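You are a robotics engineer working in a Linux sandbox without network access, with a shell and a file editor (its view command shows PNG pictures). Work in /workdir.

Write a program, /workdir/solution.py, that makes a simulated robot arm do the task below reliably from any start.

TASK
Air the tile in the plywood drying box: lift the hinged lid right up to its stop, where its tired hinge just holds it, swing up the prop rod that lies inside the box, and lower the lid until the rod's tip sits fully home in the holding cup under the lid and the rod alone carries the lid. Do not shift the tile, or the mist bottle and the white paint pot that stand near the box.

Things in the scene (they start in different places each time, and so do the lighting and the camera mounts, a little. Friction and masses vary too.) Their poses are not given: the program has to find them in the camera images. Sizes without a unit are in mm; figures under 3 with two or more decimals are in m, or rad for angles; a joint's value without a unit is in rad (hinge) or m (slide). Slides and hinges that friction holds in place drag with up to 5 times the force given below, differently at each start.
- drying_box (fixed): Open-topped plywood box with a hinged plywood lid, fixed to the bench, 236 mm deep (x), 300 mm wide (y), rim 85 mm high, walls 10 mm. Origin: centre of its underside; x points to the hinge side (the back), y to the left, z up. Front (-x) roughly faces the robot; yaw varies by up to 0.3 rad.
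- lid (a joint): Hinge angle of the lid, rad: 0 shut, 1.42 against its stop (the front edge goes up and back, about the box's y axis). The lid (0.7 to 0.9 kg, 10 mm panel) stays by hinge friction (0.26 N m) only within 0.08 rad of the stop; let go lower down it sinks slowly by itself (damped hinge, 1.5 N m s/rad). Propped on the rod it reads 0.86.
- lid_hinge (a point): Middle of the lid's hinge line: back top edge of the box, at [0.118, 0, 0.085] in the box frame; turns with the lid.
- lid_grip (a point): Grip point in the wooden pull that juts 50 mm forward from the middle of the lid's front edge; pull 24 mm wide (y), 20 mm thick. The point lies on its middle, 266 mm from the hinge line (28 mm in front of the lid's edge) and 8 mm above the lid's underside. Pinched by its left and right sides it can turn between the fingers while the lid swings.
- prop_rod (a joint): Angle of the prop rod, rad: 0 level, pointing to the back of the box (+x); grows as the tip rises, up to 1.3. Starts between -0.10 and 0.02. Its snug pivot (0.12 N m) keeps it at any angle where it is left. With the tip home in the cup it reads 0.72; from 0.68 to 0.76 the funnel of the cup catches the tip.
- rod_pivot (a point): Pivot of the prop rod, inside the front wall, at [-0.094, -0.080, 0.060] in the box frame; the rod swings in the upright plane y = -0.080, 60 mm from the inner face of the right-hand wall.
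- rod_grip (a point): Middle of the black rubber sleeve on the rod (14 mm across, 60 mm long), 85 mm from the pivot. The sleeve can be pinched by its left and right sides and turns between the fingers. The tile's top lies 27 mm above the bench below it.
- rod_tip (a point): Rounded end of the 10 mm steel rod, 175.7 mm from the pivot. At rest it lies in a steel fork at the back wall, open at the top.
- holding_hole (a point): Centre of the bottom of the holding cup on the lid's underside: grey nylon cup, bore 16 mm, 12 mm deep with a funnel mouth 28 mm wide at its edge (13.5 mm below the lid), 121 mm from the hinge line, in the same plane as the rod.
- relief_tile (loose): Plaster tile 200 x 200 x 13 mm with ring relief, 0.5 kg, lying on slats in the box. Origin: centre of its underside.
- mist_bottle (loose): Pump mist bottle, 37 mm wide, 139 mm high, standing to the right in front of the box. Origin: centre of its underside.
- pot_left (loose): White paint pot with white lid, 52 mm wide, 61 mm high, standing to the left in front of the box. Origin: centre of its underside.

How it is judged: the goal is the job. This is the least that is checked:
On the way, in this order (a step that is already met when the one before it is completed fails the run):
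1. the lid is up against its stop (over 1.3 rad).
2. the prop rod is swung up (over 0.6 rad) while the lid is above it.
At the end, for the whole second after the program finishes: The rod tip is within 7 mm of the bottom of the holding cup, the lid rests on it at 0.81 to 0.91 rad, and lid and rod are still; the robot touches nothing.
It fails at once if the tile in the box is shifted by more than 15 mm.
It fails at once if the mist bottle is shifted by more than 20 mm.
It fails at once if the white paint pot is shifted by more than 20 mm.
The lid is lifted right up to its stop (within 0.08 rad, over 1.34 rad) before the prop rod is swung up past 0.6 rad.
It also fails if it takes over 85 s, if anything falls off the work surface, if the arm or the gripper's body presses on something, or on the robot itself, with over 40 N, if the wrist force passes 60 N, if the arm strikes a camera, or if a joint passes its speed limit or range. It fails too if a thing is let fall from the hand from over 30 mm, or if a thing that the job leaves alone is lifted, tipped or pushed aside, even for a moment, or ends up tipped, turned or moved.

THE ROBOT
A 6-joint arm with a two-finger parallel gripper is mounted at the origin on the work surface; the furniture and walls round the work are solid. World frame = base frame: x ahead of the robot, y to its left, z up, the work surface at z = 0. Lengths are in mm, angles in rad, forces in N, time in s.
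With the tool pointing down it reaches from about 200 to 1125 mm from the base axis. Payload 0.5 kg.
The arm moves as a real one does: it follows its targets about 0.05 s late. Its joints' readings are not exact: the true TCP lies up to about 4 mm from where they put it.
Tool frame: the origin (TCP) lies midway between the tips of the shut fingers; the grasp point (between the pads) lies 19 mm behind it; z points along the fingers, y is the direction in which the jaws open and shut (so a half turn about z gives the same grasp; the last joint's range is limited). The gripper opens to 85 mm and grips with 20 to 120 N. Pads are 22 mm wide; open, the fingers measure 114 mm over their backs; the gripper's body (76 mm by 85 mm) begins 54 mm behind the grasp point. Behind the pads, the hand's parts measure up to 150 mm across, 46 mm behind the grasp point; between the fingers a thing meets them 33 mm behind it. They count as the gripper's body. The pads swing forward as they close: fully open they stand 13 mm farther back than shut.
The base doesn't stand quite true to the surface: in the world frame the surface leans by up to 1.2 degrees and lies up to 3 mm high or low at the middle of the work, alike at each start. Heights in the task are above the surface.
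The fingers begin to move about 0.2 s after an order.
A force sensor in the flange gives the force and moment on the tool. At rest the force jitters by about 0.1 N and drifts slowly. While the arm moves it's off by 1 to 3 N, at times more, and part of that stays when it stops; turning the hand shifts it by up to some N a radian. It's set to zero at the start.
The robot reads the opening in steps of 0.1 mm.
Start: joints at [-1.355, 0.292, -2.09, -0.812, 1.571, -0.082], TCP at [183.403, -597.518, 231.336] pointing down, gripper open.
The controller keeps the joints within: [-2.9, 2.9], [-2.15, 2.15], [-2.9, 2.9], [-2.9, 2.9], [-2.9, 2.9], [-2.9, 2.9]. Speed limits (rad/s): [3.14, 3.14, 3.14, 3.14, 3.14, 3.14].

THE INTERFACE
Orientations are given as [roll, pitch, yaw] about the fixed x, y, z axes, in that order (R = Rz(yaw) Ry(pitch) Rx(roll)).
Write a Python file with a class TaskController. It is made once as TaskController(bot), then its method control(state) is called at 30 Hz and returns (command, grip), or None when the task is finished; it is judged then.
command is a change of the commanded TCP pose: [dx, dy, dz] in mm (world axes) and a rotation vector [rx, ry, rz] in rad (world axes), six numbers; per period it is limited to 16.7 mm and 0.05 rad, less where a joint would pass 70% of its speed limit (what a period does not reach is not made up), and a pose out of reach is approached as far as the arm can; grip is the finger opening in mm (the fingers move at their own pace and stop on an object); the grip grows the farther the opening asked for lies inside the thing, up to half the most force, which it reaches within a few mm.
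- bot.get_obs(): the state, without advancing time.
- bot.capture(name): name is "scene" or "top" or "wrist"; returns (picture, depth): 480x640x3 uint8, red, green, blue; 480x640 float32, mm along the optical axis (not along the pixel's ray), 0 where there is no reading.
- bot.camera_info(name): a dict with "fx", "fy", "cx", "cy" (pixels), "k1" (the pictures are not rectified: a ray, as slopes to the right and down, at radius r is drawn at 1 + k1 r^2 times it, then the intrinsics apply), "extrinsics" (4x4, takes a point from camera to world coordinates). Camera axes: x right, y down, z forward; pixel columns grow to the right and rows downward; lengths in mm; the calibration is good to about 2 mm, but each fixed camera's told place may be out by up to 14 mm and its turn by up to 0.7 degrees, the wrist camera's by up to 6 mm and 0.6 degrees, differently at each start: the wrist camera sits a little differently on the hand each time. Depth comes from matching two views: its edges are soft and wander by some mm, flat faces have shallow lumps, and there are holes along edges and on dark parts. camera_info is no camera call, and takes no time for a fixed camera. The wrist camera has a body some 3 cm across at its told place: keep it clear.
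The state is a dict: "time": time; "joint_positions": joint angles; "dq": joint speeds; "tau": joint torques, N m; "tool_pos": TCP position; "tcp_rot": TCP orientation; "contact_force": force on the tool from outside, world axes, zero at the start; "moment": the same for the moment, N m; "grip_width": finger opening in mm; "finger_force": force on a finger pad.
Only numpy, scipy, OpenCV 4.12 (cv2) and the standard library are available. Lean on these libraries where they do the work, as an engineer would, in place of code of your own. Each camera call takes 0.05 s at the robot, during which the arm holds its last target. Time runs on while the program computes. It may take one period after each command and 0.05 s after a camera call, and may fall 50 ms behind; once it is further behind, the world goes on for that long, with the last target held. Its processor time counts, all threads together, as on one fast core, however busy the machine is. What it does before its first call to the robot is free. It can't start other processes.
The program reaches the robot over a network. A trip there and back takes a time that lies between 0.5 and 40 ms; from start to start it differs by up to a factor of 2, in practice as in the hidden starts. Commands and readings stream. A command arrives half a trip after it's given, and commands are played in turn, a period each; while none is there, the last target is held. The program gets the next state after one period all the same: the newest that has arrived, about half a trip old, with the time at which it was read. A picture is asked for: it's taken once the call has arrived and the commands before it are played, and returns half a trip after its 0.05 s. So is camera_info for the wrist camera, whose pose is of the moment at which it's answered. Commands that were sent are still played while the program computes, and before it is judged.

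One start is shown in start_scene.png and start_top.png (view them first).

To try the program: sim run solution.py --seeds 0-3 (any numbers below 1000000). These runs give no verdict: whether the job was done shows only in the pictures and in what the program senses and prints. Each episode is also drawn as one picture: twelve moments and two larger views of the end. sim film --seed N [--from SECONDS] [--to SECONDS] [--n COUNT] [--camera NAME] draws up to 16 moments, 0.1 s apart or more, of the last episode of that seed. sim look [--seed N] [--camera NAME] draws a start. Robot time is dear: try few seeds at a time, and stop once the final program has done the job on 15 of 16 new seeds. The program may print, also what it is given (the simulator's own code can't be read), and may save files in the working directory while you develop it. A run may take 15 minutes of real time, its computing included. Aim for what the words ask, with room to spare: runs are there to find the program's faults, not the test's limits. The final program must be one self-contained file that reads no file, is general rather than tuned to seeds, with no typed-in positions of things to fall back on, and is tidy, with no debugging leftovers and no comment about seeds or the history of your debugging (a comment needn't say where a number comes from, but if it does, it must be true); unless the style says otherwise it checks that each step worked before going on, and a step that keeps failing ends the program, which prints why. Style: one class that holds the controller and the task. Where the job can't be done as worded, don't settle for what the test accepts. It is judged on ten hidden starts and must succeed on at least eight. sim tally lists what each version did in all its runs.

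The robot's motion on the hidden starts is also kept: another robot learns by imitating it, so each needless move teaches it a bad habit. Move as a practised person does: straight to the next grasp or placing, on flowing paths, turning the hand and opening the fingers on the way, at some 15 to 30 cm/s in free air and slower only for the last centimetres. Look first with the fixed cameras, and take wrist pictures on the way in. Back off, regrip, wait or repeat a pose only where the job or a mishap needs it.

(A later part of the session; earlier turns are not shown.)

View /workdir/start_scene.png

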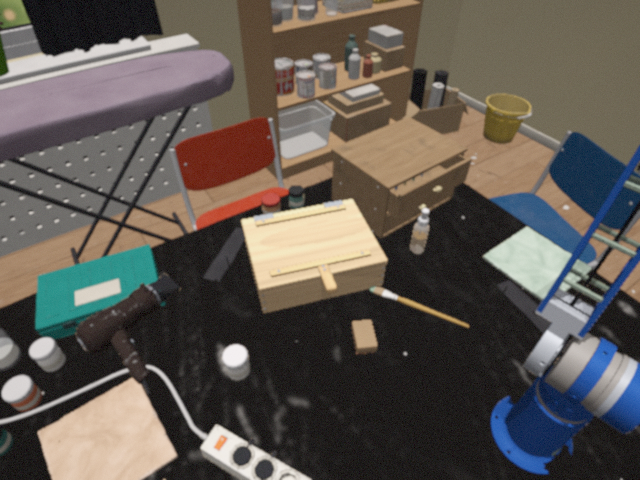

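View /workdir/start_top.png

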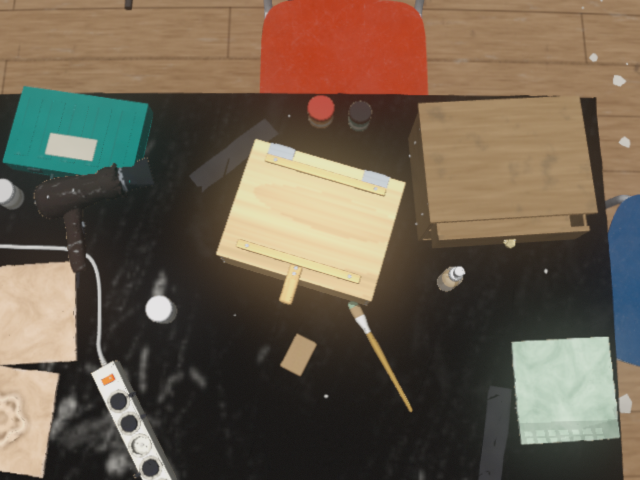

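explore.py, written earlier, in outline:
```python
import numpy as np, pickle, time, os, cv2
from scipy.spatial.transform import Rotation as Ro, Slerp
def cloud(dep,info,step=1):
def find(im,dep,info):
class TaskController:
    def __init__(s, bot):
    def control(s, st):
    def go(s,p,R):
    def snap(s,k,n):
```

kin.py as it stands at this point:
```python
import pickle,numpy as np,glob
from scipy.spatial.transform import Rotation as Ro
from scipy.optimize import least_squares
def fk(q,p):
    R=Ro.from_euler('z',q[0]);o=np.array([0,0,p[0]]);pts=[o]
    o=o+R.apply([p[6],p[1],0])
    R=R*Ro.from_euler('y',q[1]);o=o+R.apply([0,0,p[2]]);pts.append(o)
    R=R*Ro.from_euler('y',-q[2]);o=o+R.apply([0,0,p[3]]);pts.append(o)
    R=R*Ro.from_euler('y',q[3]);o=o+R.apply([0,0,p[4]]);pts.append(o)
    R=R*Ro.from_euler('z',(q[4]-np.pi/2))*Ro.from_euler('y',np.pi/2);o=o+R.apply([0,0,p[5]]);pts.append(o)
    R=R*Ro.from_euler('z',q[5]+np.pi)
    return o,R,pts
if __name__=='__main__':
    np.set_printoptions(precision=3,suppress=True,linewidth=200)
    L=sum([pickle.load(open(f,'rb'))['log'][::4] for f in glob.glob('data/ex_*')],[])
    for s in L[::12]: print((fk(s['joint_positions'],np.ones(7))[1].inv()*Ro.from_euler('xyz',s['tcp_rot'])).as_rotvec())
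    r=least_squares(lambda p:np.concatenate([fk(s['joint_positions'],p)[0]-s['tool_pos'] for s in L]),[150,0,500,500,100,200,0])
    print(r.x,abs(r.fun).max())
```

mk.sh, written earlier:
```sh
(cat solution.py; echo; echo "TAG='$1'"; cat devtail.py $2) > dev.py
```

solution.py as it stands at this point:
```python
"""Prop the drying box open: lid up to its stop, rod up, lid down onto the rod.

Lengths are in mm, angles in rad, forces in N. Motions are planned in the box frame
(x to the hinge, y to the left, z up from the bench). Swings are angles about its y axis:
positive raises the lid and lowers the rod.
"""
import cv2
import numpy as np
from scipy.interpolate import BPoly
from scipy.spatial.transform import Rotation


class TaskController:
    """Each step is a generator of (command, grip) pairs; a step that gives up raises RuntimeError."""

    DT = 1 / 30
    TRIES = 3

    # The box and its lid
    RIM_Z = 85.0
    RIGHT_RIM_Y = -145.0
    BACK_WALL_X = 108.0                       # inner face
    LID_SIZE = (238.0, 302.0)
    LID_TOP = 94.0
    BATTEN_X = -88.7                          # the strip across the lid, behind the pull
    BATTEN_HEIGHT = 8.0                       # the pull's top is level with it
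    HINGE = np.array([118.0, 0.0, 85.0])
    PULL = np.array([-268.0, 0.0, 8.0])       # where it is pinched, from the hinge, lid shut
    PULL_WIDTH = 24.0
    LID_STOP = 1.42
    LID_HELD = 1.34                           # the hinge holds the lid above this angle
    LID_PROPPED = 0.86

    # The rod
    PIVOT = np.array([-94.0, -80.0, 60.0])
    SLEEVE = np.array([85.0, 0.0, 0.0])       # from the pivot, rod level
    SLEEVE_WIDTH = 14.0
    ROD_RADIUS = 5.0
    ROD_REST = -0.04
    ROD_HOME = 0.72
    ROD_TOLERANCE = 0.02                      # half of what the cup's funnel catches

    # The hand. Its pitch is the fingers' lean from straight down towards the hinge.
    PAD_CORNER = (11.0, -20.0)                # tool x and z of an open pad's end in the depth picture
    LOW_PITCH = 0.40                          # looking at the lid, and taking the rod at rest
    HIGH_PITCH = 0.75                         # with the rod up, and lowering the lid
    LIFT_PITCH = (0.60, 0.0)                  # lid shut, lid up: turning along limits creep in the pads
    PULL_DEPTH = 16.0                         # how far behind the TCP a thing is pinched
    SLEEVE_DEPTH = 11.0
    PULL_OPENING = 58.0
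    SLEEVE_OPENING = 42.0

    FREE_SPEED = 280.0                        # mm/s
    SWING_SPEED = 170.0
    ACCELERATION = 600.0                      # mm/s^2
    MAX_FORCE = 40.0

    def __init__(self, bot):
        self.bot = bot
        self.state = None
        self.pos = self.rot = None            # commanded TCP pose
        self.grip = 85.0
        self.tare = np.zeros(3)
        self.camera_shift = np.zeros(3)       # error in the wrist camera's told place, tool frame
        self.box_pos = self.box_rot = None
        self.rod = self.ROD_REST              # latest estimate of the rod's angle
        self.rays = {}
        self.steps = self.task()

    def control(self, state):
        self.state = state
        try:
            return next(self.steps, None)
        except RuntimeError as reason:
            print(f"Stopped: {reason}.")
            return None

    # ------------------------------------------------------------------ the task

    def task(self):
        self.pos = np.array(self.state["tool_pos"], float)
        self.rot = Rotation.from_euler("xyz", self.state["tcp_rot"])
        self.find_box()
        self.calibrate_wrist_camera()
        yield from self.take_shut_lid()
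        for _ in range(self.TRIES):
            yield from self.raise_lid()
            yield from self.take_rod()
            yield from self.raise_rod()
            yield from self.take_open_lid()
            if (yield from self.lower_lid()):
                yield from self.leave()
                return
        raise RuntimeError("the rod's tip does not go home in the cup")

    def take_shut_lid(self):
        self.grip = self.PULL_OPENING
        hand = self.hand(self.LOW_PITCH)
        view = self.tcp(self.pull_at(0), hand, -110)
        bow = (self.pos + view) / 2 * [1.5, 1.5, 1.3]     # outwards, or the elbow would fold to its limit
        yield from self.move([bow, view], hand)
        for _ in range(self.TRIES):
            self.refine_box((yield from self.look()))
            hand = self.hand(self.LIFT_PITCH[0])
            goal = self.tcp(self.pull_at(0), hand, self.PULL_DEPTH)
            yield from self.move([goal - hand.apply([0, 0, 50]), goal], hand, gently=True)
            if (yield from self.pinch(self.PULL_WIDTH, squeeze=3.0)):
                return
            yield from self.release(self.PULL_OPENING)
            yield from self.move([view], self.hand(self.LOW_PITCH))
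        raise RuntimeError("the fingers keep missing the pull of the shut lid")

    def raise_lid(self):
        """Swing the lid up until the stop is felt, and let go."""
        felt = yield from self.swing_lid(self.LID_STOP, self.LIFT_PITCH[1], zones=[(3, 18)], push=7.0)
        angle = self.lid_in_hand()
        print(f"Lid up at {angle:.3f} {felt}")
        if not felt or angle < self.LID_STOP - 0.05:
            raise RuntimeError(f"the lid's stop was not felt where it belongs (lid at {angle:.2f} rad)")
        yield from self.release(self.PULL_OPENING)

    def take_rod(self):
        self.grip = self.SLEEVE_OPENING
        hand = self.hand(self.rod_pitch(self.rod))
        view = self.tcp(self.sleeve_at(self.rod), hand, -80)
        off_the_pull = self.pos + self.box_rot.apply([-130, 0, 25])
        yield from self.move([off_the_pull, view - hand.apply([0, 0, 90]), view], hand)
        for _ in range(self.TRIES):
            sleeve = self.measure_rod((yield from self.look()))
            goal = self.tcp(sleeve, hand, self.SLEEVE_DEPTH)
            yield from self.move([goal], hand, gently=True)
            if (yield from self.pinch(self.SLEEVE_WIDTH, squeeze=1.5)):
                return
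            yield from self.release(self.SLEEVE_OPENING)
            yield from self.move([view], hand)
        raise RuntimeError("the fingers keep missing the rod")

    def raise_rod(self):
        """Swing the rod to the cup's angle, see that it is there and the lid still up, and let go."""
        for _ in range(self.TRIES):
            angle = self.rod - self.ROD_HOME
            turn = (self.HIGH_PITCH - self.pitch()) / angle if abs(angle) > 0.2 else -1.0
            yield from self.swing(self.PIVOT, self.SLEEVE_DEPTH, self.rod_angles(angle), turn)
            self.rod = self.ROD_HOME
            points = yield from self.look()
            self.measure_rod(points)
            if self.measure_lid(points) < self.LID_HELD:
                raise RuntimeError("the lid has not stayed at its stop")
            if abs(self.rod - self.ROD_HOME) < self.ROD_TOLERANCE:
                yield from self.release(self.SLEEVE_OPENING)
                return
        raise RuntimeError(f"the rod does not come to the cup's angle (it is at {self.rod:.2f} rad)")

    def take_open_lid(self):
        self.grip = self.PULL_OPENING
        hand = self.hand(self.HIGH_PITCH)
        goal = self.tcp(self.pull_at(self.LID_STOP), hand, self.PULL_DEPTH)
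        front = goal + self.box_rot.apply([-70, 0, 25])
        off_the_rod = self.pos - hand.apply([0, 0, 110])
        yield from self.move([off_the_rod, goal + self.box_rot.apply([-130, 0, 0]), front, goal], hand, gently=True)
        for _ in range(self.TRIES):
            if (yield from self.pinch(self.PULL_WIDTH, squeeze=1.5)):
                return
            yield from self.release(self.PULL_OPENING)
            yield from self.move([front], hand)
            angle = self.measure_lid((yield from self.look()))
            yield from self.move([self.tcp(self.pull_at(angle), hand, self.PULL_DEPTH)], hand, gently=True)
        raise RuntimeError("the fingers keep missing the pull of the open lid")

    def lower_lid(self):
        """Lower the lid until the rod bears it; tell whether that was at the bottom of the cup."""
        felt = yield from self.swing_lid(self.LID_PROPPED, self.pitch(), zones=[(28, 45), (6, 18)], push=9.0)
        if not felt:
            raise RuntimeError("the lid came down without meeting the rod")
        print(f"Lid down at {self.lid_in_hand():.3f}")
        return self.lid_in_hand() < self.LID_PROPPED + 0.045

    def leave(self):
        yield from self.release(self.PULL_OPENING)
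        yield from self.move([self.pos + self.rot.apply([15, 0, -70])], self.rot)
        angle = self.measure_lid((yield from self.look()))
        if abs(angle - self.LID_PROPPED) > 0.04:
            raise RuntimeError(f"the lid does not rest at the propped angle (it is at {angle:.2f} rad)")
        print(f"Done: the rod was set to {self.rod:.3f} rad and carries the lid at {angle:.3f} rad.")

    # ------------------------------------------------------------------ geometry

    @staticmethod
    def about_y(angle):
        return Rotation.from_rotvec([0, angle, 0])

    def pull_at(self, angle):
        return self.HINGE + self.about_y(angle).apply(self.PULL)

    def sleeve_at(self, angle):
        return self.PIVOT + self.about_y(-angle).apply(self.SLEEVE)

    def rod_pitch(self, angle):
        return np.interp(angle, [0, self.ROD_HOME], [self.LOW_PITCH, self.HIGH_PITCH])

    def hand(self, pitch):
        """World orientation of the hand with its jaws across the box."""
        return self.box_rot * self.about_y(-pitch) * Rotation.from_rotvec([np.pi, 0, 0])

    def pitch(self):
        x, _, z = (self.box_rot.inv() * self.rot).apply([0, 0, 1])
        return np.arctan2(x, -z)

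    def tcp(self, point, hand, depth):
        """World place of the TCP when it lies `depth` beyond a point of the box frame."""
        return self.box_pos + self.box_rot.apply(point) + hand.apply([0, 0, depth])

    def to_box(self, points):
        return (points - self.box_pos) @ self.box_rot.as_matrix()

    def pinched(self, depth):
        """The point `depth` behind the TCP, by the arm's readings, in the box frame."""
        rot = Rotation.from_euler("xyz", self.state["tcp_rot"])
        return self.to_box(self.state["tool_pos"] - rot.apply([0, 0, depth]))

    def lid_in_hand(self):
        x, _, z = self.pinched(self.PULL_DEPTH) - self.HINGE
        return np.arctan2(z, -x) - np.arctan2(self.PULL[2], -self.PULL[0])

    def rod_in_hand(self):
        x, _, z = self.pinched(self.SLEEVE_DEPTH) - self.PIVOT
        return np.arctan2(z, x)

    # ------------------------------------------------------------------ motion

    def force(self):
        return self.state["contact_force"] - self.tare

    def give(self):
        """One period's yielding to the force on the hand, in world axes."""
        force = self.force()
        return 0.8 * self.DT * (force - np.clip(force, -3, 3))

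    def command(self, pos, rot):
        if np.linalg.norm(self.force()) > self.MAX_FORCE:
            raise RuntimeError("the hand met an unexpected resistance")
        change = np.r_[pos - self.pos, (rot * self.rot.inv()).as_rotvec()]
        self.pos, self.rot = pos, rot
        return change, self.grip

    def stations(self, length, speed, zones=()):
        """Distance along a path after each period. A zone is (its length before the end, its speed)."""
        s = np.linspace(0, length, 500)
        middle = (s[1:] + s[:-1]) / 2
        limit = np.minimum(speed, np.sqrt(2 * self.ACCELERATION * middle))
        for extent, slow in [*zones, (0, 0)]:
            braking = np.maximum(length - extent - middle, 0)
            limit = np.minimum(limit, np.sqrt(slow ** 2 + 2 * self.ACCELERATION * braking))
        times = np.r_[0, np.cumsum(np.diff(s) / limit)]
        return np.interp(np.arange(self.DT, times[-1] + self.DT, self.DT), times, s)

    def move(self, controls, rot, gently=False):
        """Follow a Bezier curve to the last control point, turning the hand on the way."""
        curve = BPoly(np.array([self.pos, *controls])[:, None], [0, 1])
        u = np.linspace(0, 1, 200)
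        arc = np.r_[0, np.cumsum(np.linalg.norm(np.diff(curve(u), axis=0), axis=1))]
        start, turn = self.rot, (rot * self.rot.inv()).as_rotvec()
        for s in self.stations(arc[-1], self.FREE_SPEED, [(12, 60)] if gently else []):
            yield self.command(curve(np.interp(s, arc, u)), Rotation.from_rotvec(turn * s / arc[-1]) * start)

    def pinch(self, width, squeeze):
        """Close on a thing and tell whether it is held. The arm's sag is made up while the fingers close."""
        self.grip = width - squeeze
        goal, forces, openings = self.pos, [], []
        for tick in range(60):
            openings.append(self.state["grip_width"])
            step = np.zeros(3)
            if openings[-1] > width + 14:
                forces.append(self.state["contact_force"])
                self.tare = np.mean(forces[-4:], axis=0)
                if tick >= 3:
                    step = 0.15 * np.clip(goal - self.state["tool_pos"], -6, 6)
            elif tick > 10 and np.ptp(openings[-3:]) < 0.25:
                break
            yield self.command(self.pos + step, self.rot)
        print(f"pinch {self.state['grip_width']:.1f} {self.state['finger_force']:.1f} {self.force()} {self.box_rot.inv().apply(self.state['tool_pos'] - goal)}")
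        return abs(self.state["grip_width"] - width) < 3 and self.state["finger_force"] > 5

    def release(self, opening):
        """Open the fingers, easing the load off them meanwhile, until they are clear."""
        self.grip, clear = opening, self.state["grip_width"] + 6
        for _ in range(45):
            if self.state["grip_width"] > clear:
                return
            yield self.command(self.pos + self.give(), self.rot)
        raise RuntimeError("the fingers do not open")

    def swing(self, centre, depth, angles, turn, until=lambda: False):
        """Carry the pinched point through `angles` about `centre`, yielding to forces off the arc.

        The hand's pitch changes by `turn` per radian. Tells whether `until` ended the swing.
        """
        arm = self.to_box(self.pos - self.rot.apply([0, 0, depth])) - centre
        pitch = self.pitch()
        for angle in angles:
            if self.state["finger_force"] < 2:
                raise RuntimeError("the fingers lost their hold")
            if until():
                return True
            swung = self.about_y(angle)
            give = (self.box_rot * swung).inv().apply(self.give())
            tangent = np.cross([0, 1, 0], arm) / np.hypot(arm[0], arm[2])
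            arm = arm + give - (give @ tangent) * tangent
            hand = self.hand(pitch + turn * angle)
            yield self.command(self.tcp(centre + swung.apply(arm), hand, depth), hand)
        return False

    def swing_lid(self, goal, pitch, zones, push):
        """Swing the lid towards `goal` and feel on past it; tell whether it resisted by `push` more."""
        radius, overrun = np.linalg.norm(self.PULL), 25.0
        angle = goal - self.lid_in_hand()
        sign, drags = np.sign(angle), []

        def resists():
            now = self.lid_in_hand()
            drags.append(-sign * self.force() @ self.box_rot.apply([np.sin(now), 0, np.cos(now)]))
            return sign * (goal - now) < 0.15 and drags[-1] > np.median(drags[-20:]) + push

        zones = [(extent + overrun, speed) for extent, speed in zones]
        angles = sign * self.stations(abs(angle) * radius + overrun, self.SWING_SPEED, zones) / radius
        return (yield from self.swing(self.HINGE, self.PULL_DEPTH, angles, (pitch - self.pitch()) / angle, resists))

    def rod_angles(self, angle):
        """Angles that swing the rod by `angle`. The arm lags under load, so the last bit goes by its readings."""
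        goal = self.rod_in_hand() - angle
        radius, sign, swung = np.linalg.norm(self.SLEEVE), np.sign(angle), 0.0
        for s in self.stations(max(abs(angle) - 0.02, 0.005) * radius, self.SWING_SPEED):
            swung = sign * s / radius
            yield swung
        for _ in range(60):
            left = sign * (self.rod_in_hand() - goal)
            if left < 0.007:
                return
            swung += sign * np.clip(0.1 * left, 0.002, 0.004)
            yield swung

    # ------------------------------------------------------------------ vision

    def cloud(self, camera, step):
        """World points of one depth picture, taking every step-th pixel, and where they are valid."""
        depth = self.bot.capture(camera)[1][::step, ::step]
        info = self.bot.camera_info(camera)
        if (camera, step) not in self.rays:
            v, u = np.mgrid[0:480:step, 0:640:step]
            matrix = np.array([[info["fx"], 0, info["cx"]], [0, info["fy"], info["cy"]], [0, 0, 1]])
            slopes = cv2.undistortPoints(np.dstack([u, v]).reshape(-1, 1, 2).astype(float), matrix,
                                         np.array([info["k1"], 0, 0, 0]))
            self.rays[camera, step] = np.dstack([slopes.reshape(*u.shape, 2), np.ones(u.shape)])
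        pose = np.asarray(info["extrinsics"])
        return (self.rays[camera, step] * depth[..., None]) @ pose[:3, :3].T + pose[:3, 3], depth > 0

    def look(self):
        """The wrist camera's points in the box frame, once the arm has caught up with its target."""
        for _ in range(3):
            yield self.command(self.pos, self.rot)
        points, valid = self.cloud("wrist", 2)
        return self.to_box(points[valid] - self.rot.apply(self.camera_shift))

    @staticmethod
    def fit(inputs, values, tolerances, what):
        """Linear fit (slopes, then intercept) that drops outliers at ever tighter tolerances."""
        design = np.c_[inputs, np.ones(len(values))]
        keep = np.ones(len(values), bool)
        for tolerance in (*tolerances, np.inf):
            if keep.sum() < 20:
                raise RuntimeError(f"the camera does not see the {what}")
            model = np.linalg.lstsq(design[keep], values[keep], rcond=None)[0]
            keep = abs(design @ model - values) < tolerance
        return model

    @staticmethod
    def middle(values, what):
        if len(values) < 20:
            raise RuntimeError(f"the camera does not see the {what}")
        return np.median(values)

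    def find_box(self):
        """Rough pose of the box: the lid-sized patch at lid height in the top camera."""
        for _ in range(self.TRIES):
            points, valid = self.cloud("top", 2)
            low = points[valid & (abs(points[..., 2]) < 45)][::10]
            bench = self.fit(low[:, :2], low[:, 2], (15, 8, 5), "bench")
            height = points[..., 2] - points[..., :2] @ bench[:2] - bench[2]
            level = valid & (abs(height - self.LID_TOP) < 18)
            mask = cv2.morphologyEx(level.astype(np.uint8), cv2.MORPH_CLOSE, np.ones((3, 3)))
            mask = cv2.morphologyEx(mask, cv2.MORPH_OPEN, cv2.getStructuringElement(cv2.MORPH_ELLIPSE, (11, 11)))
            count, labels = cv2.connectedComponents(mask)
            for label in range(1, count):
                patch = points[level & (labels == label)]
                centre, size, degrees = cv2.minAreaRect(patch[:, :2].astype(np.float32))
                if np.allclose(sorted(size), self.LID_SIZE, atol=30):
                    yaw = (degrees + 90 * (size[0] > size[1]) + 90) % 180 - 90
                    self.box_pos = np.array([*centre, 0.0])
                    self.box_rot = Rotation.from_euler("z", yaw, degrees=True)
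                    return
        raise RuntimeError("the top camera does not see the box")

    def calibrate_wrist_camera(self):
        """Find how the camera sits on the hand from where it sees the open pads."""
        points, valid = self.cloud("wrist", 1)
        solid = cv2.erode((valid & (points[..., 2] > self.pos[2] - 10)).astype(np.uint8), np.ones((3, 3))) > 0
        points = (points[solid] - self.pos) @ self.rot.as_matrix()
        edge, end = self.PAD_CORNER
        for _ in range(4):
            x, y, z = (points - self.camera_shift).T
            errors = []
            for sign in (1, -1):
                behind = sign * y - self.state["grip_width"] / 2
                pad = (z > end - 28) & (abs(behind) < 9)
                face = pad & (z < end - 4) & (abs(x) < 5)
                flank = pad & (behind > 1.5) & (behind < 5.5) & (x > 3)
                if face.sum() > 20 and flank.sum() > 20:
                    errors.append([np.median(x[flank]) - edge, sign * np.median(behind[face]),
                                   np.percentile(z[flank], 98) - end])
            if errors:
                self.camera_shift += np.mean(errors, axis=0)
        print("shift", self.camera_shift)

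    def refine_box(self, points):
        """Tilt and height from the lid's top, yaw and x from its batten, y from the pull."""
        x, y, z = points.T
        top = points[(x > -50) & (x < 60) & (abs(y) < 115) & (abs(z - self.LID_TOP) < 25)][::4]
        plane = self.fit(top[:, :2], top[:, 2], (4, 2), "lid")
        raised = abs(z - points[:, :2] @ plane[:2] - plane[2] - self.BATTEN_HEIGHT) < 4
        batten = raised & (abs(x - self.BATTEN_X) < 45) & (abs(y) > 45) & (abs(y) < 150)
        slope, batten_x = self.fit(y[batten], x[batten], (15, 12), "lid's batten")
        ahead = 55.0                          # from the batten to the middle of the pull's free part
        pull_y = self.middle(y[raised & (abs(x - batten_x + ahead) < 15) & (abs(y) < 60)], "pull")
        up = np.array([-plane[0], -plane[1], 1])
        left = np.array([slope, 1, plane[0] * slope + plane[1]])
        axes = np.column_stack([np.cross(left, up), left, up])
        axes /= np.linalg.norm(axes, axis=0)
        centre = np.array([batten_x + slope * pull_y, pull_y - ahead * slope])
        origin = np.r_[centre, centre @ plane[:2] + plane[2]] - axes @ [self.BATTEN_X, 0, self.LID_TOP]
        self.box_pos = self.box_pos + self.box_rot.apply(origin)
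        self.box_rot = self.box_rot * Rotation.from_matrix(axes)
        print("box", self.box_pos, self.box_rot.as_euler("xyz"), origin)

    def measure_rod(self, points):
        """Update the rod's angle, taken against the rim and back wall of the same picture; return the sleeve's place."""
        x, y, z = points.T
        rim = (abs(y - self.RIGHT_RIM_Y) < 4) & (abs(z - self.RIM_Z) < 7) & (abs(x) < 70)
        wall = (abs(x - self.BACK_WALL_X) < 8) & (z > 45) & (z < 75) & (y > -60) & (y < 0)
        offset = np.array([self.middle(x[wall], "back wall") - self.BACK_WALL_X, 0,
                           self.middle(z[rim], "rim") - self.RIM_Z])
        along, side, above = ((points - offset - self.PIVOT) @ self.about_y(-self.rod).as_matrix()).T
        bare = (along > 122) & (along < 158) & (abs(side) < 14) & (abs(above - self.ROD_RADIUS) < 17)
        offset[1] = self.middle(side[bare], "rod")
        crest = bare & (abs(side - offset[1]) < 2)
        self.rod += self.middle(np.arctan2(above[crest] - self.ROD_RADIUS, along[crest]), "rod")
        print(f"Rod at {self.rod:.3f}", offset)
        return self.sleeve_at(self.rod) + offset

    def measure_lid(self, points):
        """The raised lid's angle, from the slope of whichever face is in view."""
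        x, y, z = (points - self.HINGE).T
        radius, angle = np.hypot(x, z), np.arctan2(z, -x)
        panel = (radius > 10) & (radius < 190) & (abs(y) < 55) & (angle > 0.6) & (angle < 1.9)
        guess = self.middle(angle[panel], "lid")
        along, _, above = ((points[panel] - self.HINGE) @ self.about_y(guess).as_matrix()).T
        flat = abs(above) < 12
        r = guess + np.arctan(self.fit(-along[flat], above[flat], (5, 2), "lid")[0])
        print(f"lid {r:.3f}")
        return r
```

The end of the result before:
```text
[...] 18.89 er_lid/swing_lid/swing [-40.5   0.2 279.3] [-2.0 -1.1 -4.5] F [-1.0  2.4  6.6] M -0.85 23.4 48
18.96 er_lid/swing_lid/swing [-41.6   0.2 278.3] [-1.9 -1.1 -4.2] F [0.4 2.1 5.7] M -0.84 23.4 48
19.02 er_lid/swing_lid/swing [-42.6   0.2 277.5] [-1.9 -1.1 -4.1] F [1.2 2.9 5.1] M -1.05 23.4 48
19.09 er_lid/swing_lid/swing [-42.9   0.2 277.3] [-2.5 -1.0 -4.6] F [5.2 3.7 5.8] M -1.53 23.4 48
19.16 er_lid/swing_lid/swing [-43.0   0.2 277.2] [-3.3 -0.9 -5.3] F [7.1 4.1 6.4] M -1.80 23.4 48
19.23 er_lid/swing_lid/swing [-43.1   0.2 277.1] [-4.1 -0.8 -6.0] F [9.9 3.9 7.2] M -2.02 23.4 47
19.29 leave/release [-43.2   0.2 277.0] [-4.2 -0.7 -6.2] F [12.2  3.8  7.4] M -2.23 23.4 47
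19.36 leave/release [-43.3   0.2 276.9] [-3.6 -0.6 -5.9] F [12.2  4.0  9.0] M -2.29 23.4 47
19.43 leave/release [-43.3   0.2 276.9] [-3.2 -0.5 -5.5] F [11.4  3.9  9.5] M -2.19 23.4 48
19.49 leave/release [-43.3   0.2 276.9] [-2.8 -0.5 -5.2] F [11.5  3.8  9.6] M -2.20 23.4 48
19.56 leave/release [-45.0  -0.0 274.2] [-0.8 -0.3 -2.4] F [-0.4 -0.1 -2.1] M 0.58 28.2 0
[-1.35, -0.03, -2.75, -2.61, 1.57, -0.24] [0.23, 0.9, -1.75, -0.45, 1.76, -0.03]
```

```bash
cd /workdir; python3 - <<'E'
import re
s=open('solution.py').read()
def rep(a,b):
    global s
    assert s.count(a)==1,a
    s=s.replace(a,b)
s=''.join(l for l in s.splitlines(True) if not re.match(r'\s*print\((f"(Lid|pinch|Rod|lid)|"(shift|box))',l))
rep("""        r = guess + np.arctan(self.fit(-along[flat], above[flat], (5, 2), "lid")[0])
        return r
""","""        return guess + np.arctan(self.fit(-along[flat], above[flat], (5, 2), "lid")[0])
""")
rep("MAX_FORCE = 40.0","MAX_FORCE = 48.0")
rep("""        self.rays = {}
""","""        self.pull_y = 0.0                     # where the hand found the pull with the lid up
        self.rays = {}
""")
rep("""zones=[(3, 18)], push=7.0)
        angle = self.lid_in_hand()
        if not felt or angle < self.LID_STOP - 0.05:
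            raise RuntimeError(f"the lid's stop was not felt where it belongs (lid at {angle:.2f} rad)")
""","""[(8, 60), (-3, 18)], window=0.03, push=7.0)
        if not felt:
            raise RuntimeError("the lid's stop was not felt")
        self.pull_y = self.pinched(self.PULL_DEPTH)[1]
""")
rep("zones=[(28, 45), (6, 18)], push=9.0)","[(28, 45), (2, 18)], window=0.15, push=9.0)")
rep("self.LID_PROPPED + 0.045","self.LID_PROPPED + 0.03")
rep("return self.HINGE + self.about_y(angle).apply(self.PULL)","return self.HINGE + self.about_y(angle).apply(self.PULL) + [0, self.pull_y, 0]")
rep("[15, 0, -70]","[40, 0, -55]")
rep('''    def swing_lid(self, goal, pitch, zones, push):
        """Swing the lid towards `goal` and feel on past it; tell whether it resisted by `push` more."""
        radius, overrun = np.linalg.norm(self.PULL), 25.0''','''    def swing_lid(self, goal, pitch, zones, window, push):
        """Swing the lid to `goal` and on, until its drag rises by `push`; tell whether it did.

        The slow zones (mm) and the window (rad) in which a rise counts are reckoned back from `goal`.
        """
        radius, overrun = np.linalg.norm(self.PULL), 35.0''')
rep("sign * (goal - now) < 0.15","sign * (goal - now) < window")
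rep('''        """Update the rod's angle, taken against the rim and back wall of the same picture; return the sleeve's place."""
''','''        """Update the rod's angle, against the rim and back wall in the same picture; return the sleeve's place."""
''')
rep("rim = (abs(y - self.RIGHT_RIM_Y) < 4) & (abs(z - self.RIM_Z) < 7) & (abs(x) < 70)","rim = (abs(y - self.RIGHT_RIM_Y) < 12) & (abs(z - self.RIM_Z) < 7) & (abs(x) < 70)\n        rim &= abs(y - self.middle(y[rim], \"rim\")) < 3")
open('solution.py','w').write(s)
E
cat > wrap.py <<'E'
    def pinch(s,w,squeeze):
        r=yield from super().pinch(w,squeeze); print(f"pinch {r} {s.state['grip_width']:.1f} {s.state['finger_force']:.0f} F{s.box_rot.inv().apply(s.force()).round(1)}"); return r
    def swing_lid(s,*a,**k):
        r=yield from super().swing_lid(*a,**k); print(f"lid in hand {s.lid_in_hand():.3f} {r}"); return r
    def measure_rod(s,p):
        r=super().measure_rod(p); print(f"rod {s.rod:.3f}",(r-s.sleeve_at(s.rod)).round(1)); return r
    def measure_lid(s,p):
        r=super().measure_lid(p); print(f"lid seen {r:.3f}"); return r
    def refine_box(s,p):
        b=s.box_pos; super().refine_box(p); print('box',s.box_pos.round(),s.box_rot.as_euler('xyz'),(s.box_pos-b).round(),'shift',s.camera_shift.round(1))
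E
cat > clr.py <<'E'
import pickle,sys,numpy as np
from explore import cloud
from kin import fk
from scipy.spatial import cKDTree
from scipy.spatial.transform import Rotation as Ro
p=[241.87,51.08,557.43,458.91,146.59,211.54,0]
for f in sys.argv[1:]:
    d=pickle.load(open(f,'rb'));bp,br=d['box'];t=d['pics'][0];P,ok=cloud(t['dep'],t['info'],2);P=P[ok]
    q=P[abs(P[:,2])<45];w=np.ones(len(q),bool)
    for tol in(15,8,5,4):
        c=np.linalg.lstsq(np.c_[q[w,:2],np.ones(w.sum())],q[w,2],rcond=None)[0];w=abs(q[:,:2]@c[:2]+c[2]-q[:,2])<tol
    P[:,2]-=P[:,:2]@c[:2]+c[2];Q=(P-bp)@br.as_matrix()
    O=P[(P[:,2]>30)&(P[:,2]<300)&((abs(Q[:,0]+25)>180)|(abs(Q[:,1])>185))&(P[:,0]>200)];T=cKDTree(O)
    bo=O[(O[:,2]>100)&(O[:,0]<560)&(O[:,1]<-80)]
    m={};F={}
    for s in d['log']:
        o,R,pts=fk(s['joint_positions'],p);y=Ro.from_euler('z',s['joint_positions'][0]).apply([0,1,0])
        for n,x in dict(tcp=o,body=o-R.apply([0,0,90]),j4=pts[2],motor=pts[2]-110*y).items():
            e=T.query(x)[0]
            if e<m.get(n,(1e9,))[0]: m[n]=(round(e),round(s['time'],1))
        ph=s['phase'].split('/')[0];F[ph]=max(F.get(ph,0),round(np.linalg.norm(s['contact_force']-s['tare'])))
    qq=np.array([s['joint_positions'] for s in d['log']])
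    print(f,'bottle',np.median(bo,0).round(),m,'q3,q4',qq[:,2:4].min(0).round(2),list(F.values()))
E
sh mk.sh c wrap.py; sim run dev.py --seeds 10-15; python3 clr.py data/[bc]_*
```

```text
seed 10: ran (20.87 s)
  peaks (forces smoothed over 0.04 s; joint_speed as a share of its limit): {'wrist_N': 20.09, 'joint_speed': 0.53}
  printed:
    box [617. 108.  -0.] [ 0.014  0.009 -0.217] [-2. -7. -0.] shift [-3.  -3.2  2.8]
    pinch True 23.0 62 F[-5.2  1.9  4. ]
    lid in hand 1.452 True
    rod -0.048 [-0.2  0.7 -0.7]
    pinch True 13.0 26 F[-1.1  3.   1.2]
    rod 0.718 [ 0.1  1.2 -0.5]
    lid seen 1.422
    pinch True 23.4 44 F[-8.   1.6  5.3]
    lid in hand 0.841 True
    lid seen 0.859
    Done: the rod was set to 0.718 rad and carries the lid at 0.859 rad.
    /workdir/data/c_617_108.pkl end 19.5
seed 11: ran (21.27 s, 0.08 s of it while the program computed)
  peaks (forces smoothed over 0.04 s; joint_speed as a share of its limit): {'wrist_N': 22.78, 'joint_speed': 0.52}
  printed:
    box [574. 133.   2.] [ 0.001  0.008 -0.297] [12. -5.  2.] shift [-4.3  2.   3.9]
    pinch True 22.9 63 F[-9.9 10.1  5.1]
    lid in hand 1.460 True
    rod 0.011 [-0.7  3.5 -1.7]
    pinch True 13.0 25 F[-3.6  6.1  1.5]
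    rod 0.714 [-0.4  3.7 -1.8]
    lid seen 1.422
    pinch True 23.4 43 F[-4.5 -1.1  0.9]
    lid in hand 0.837 True
    lid seen 0.858
    Done: the rod was set to 0.714 rad and carries the lid at 0.858 rad.
    /workdir/data/c_574_133.pkl end 19.9
seed 12: ran (21.7 s)
  peaks (forces smoothed over 0.04 s; joint_speed as a share of its limit): {'wrist_N': 23.9, 'joint_speed': 0.54}
  printed:
    box [582. 182.   2.] [ 0.016  0.007 -0.203] [ -8. -12.   2.] shift [ 2.3  0.2 -1.2]
    pinch True 23.0 62 F[-5.   2.2  1.9]
    lid in hand 1.457 True
    rod 0.004 [-0.5  1.8 -0.3]
    pinch True 13.0 25 F[-2.   0.7  0.7]
    rod 0.719 [-0.3  1.6 -0.4]
    lid seen 1.416
    pinch True 23.4 43 F[-6.4  2.2  2.9]
    lid in hand 0.837 True
    lid seen 0.861
    Done: the rod was set to 0.719 rad and carries the lid at 0.861 rad.
    /workdir/data/c_582_181.pkl end 20.3
seed 13: ran (21.42 s, 0.06 s of it while the program computed)
  peaks (forces smoothed over 0.04 s; joint_speed as a share of its limit): {'wrist_N': 39.49, 'joint_speed': 0.52}
  printed:
    box [612. 171.   6.] [ 0.006  0.003 -0.157] [-10. -15.   6.] shift [0.1 3.4 2. ]
    pinch True 22.8 62 F[-3.8  4.1  1.3]
    lid in hand 1.469 True
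    rod 0.009 [-0.6  1.7 -2.2]
    pinch True 13.0 24 F[-1.7  4.7  1. ]
    rod 0.711 [-0.9  2.3 -2.7]
    lid seen 1.422
    pinch True 23.3 41 F[-8.2 -0.8  5.4]
    lid in hand 0.825 False
    Stopped: the lid came down without meeting the rod.
    /workdir/data/c_612_170.pkl end 20.1
seed 14: ran (21.2 s, 0.05 s of it while the program computed)
  peaks (forces smoothed over 0.04 s; joint_speed as a share of its limit): {'wrist_N': 23.54, 'joint_speed': 0.58}
  printed:
    box [609. 124.   2.] [0.019 0.006 0.206] [ -1. -13.   2.] shift [-2.5  2.1  3.5]
    pinch True 22.9 62 F[-5.2 -2.8  1.5]
    lid in hand 1.460 True
    rod -0.044 [1.3 0.  0.8]
    pinch True 13.0 24 F[-1.9  0.1  1.6]
    rod 0.733 [0.  0.8 0.3]
    lid seen 1.419
    pinch True 23.4 43 F[-6.8 -1.1  5.4]
    lid in hand 0.835 True
    lid seen 0.849
    Done: the rod was set to 0.733 rad and carries the lid at 0.849 rad.
    /workdir/data/c_609_124.pkl end 19.8
seed 15: ran (21.27 s, 0.06 s of it while the program computed)
  peaks (forces smoothed over 0.04 s; joint_speed as a share of its limit): {'wrist_N': 41.49, 'joint_speed': 0.48}
  printed:
    box [602. 169.   1.] [ 0.014  0.019 -0.282] [-4. -9.  1.] shift [ 1.3 -4.8  0. ]
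    pinch True 22.9 62 F[-5.6  2.7  1.8]
    lid in hand 1.451 True
    rod -0.047 [0.2 0.8 0.9]
    pinch True 13.0 25 F[-2.7  5.1  0.5]
    rod 0.738 [0.3 1.3 0.8]
    lid seen 1.415
    pinch True 23.4 45 F[-3.7  1.8  1.4]
    lid in hand 0.833 False
    Stopped: the lid came down without meeting the rod.
    /workdir/data/c_601_169.pkl end 19.9
seed 10 drawn, picture: /workdir/pics/film_15_10.png
seed 11 drawn, picture: /workdir/pics/film_15_11.png
seed 12 drawn, picture: /workdir/pics/film_15_12.png
seed 13 drawn, picture: /workdir/pics/film_15_13.png
seed 14 drawn, picture: /workdir/pics/film_15_14.png
seed 15 drawn, picture: /workdir/pics/film_15_15.png
6 run
data/b_581_114.pkl bottle [ 551. -171.  139.] {'tcp': (98, 4.6), 'body': (130, 5.0), 'j4': (154, 13.4), 'motor': (184, 12.5)} q3,q4 [-2.71 -2.59] [16, 27, 6, 13, 18, 14, 16, 1]
data/b_594_182.pkl bottle [ 543. -216.  141.] {'tcp': (112, 2.4), 'body': (165, 11.5), 'j4': (203, 13.7), 'motor': (110, 11.9)} q3,q4 [-2.75 -2.61] [12, 30, 7, 14, 11, 15, 16, 1]
data/c_574_133.pkl bottle [ 540. -211.  139.] {'tcp': (146, 2.3), 'body': (174, 11.9), 'j4': (274, 12.5), 'motor': (187, 12.1)} q3,q4 [-2.74 -2.57] [15, 27, 8, 16, 6, 14, 16, 1]
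data/c_582_181.pkl bottle [ 550. -218.  141.] {'tcp': (161, 2.2), 'body': (191, 5.0), 'j4': (287, 12.2), 'motor': (210, 12.4)} q3,q4 [-2.69 -2.54] [13, 28, 4, 15, 9, 14, 16, 0]
data/c_601_169.pkl bottle [ 548. -205.  142.] {'tcp': (142, 5.5), 'body': (161, 5.1), 'j4': (141, 13.5), 'motor': (177, 5.7)} q3,q4 [-2.66 -2.43] [6, 25, 6, 13, 5, 42, 43]
data/c_609_124.pkl bottle [ 550. -203.  142.] {'tcp': (113, 2.5), 'body': (109, 11.3), 'j4': (179, 11.7), 'motor': (100, 11.8)} q3,q4 [-2.75 -2.61] [13, 29, 3, 14, 10, 14, 16, 0]
data/c_612_170.pkl bottle [ 553. -173.  142.] {'tcp': (118, 4.8), 'body': (146, 5.4), 'j4': (145, 14.0), 'motor': (191, 12.8)} q3,q4 [-2.65 -2.47] [6, 24, 6, 16, 10, 39, 40]
data/c_617_108.pkl bottle [ 546. -211.  140.] {'tcp': (117, 11.7), 'body': (133, 11.7), 'j4': (224, 12.3), 'motor': (149, 12.1)} q3,q4 [-2.66 -2.5 ] [5, 25, 4, 12, 9, 14, 14, 1]
```

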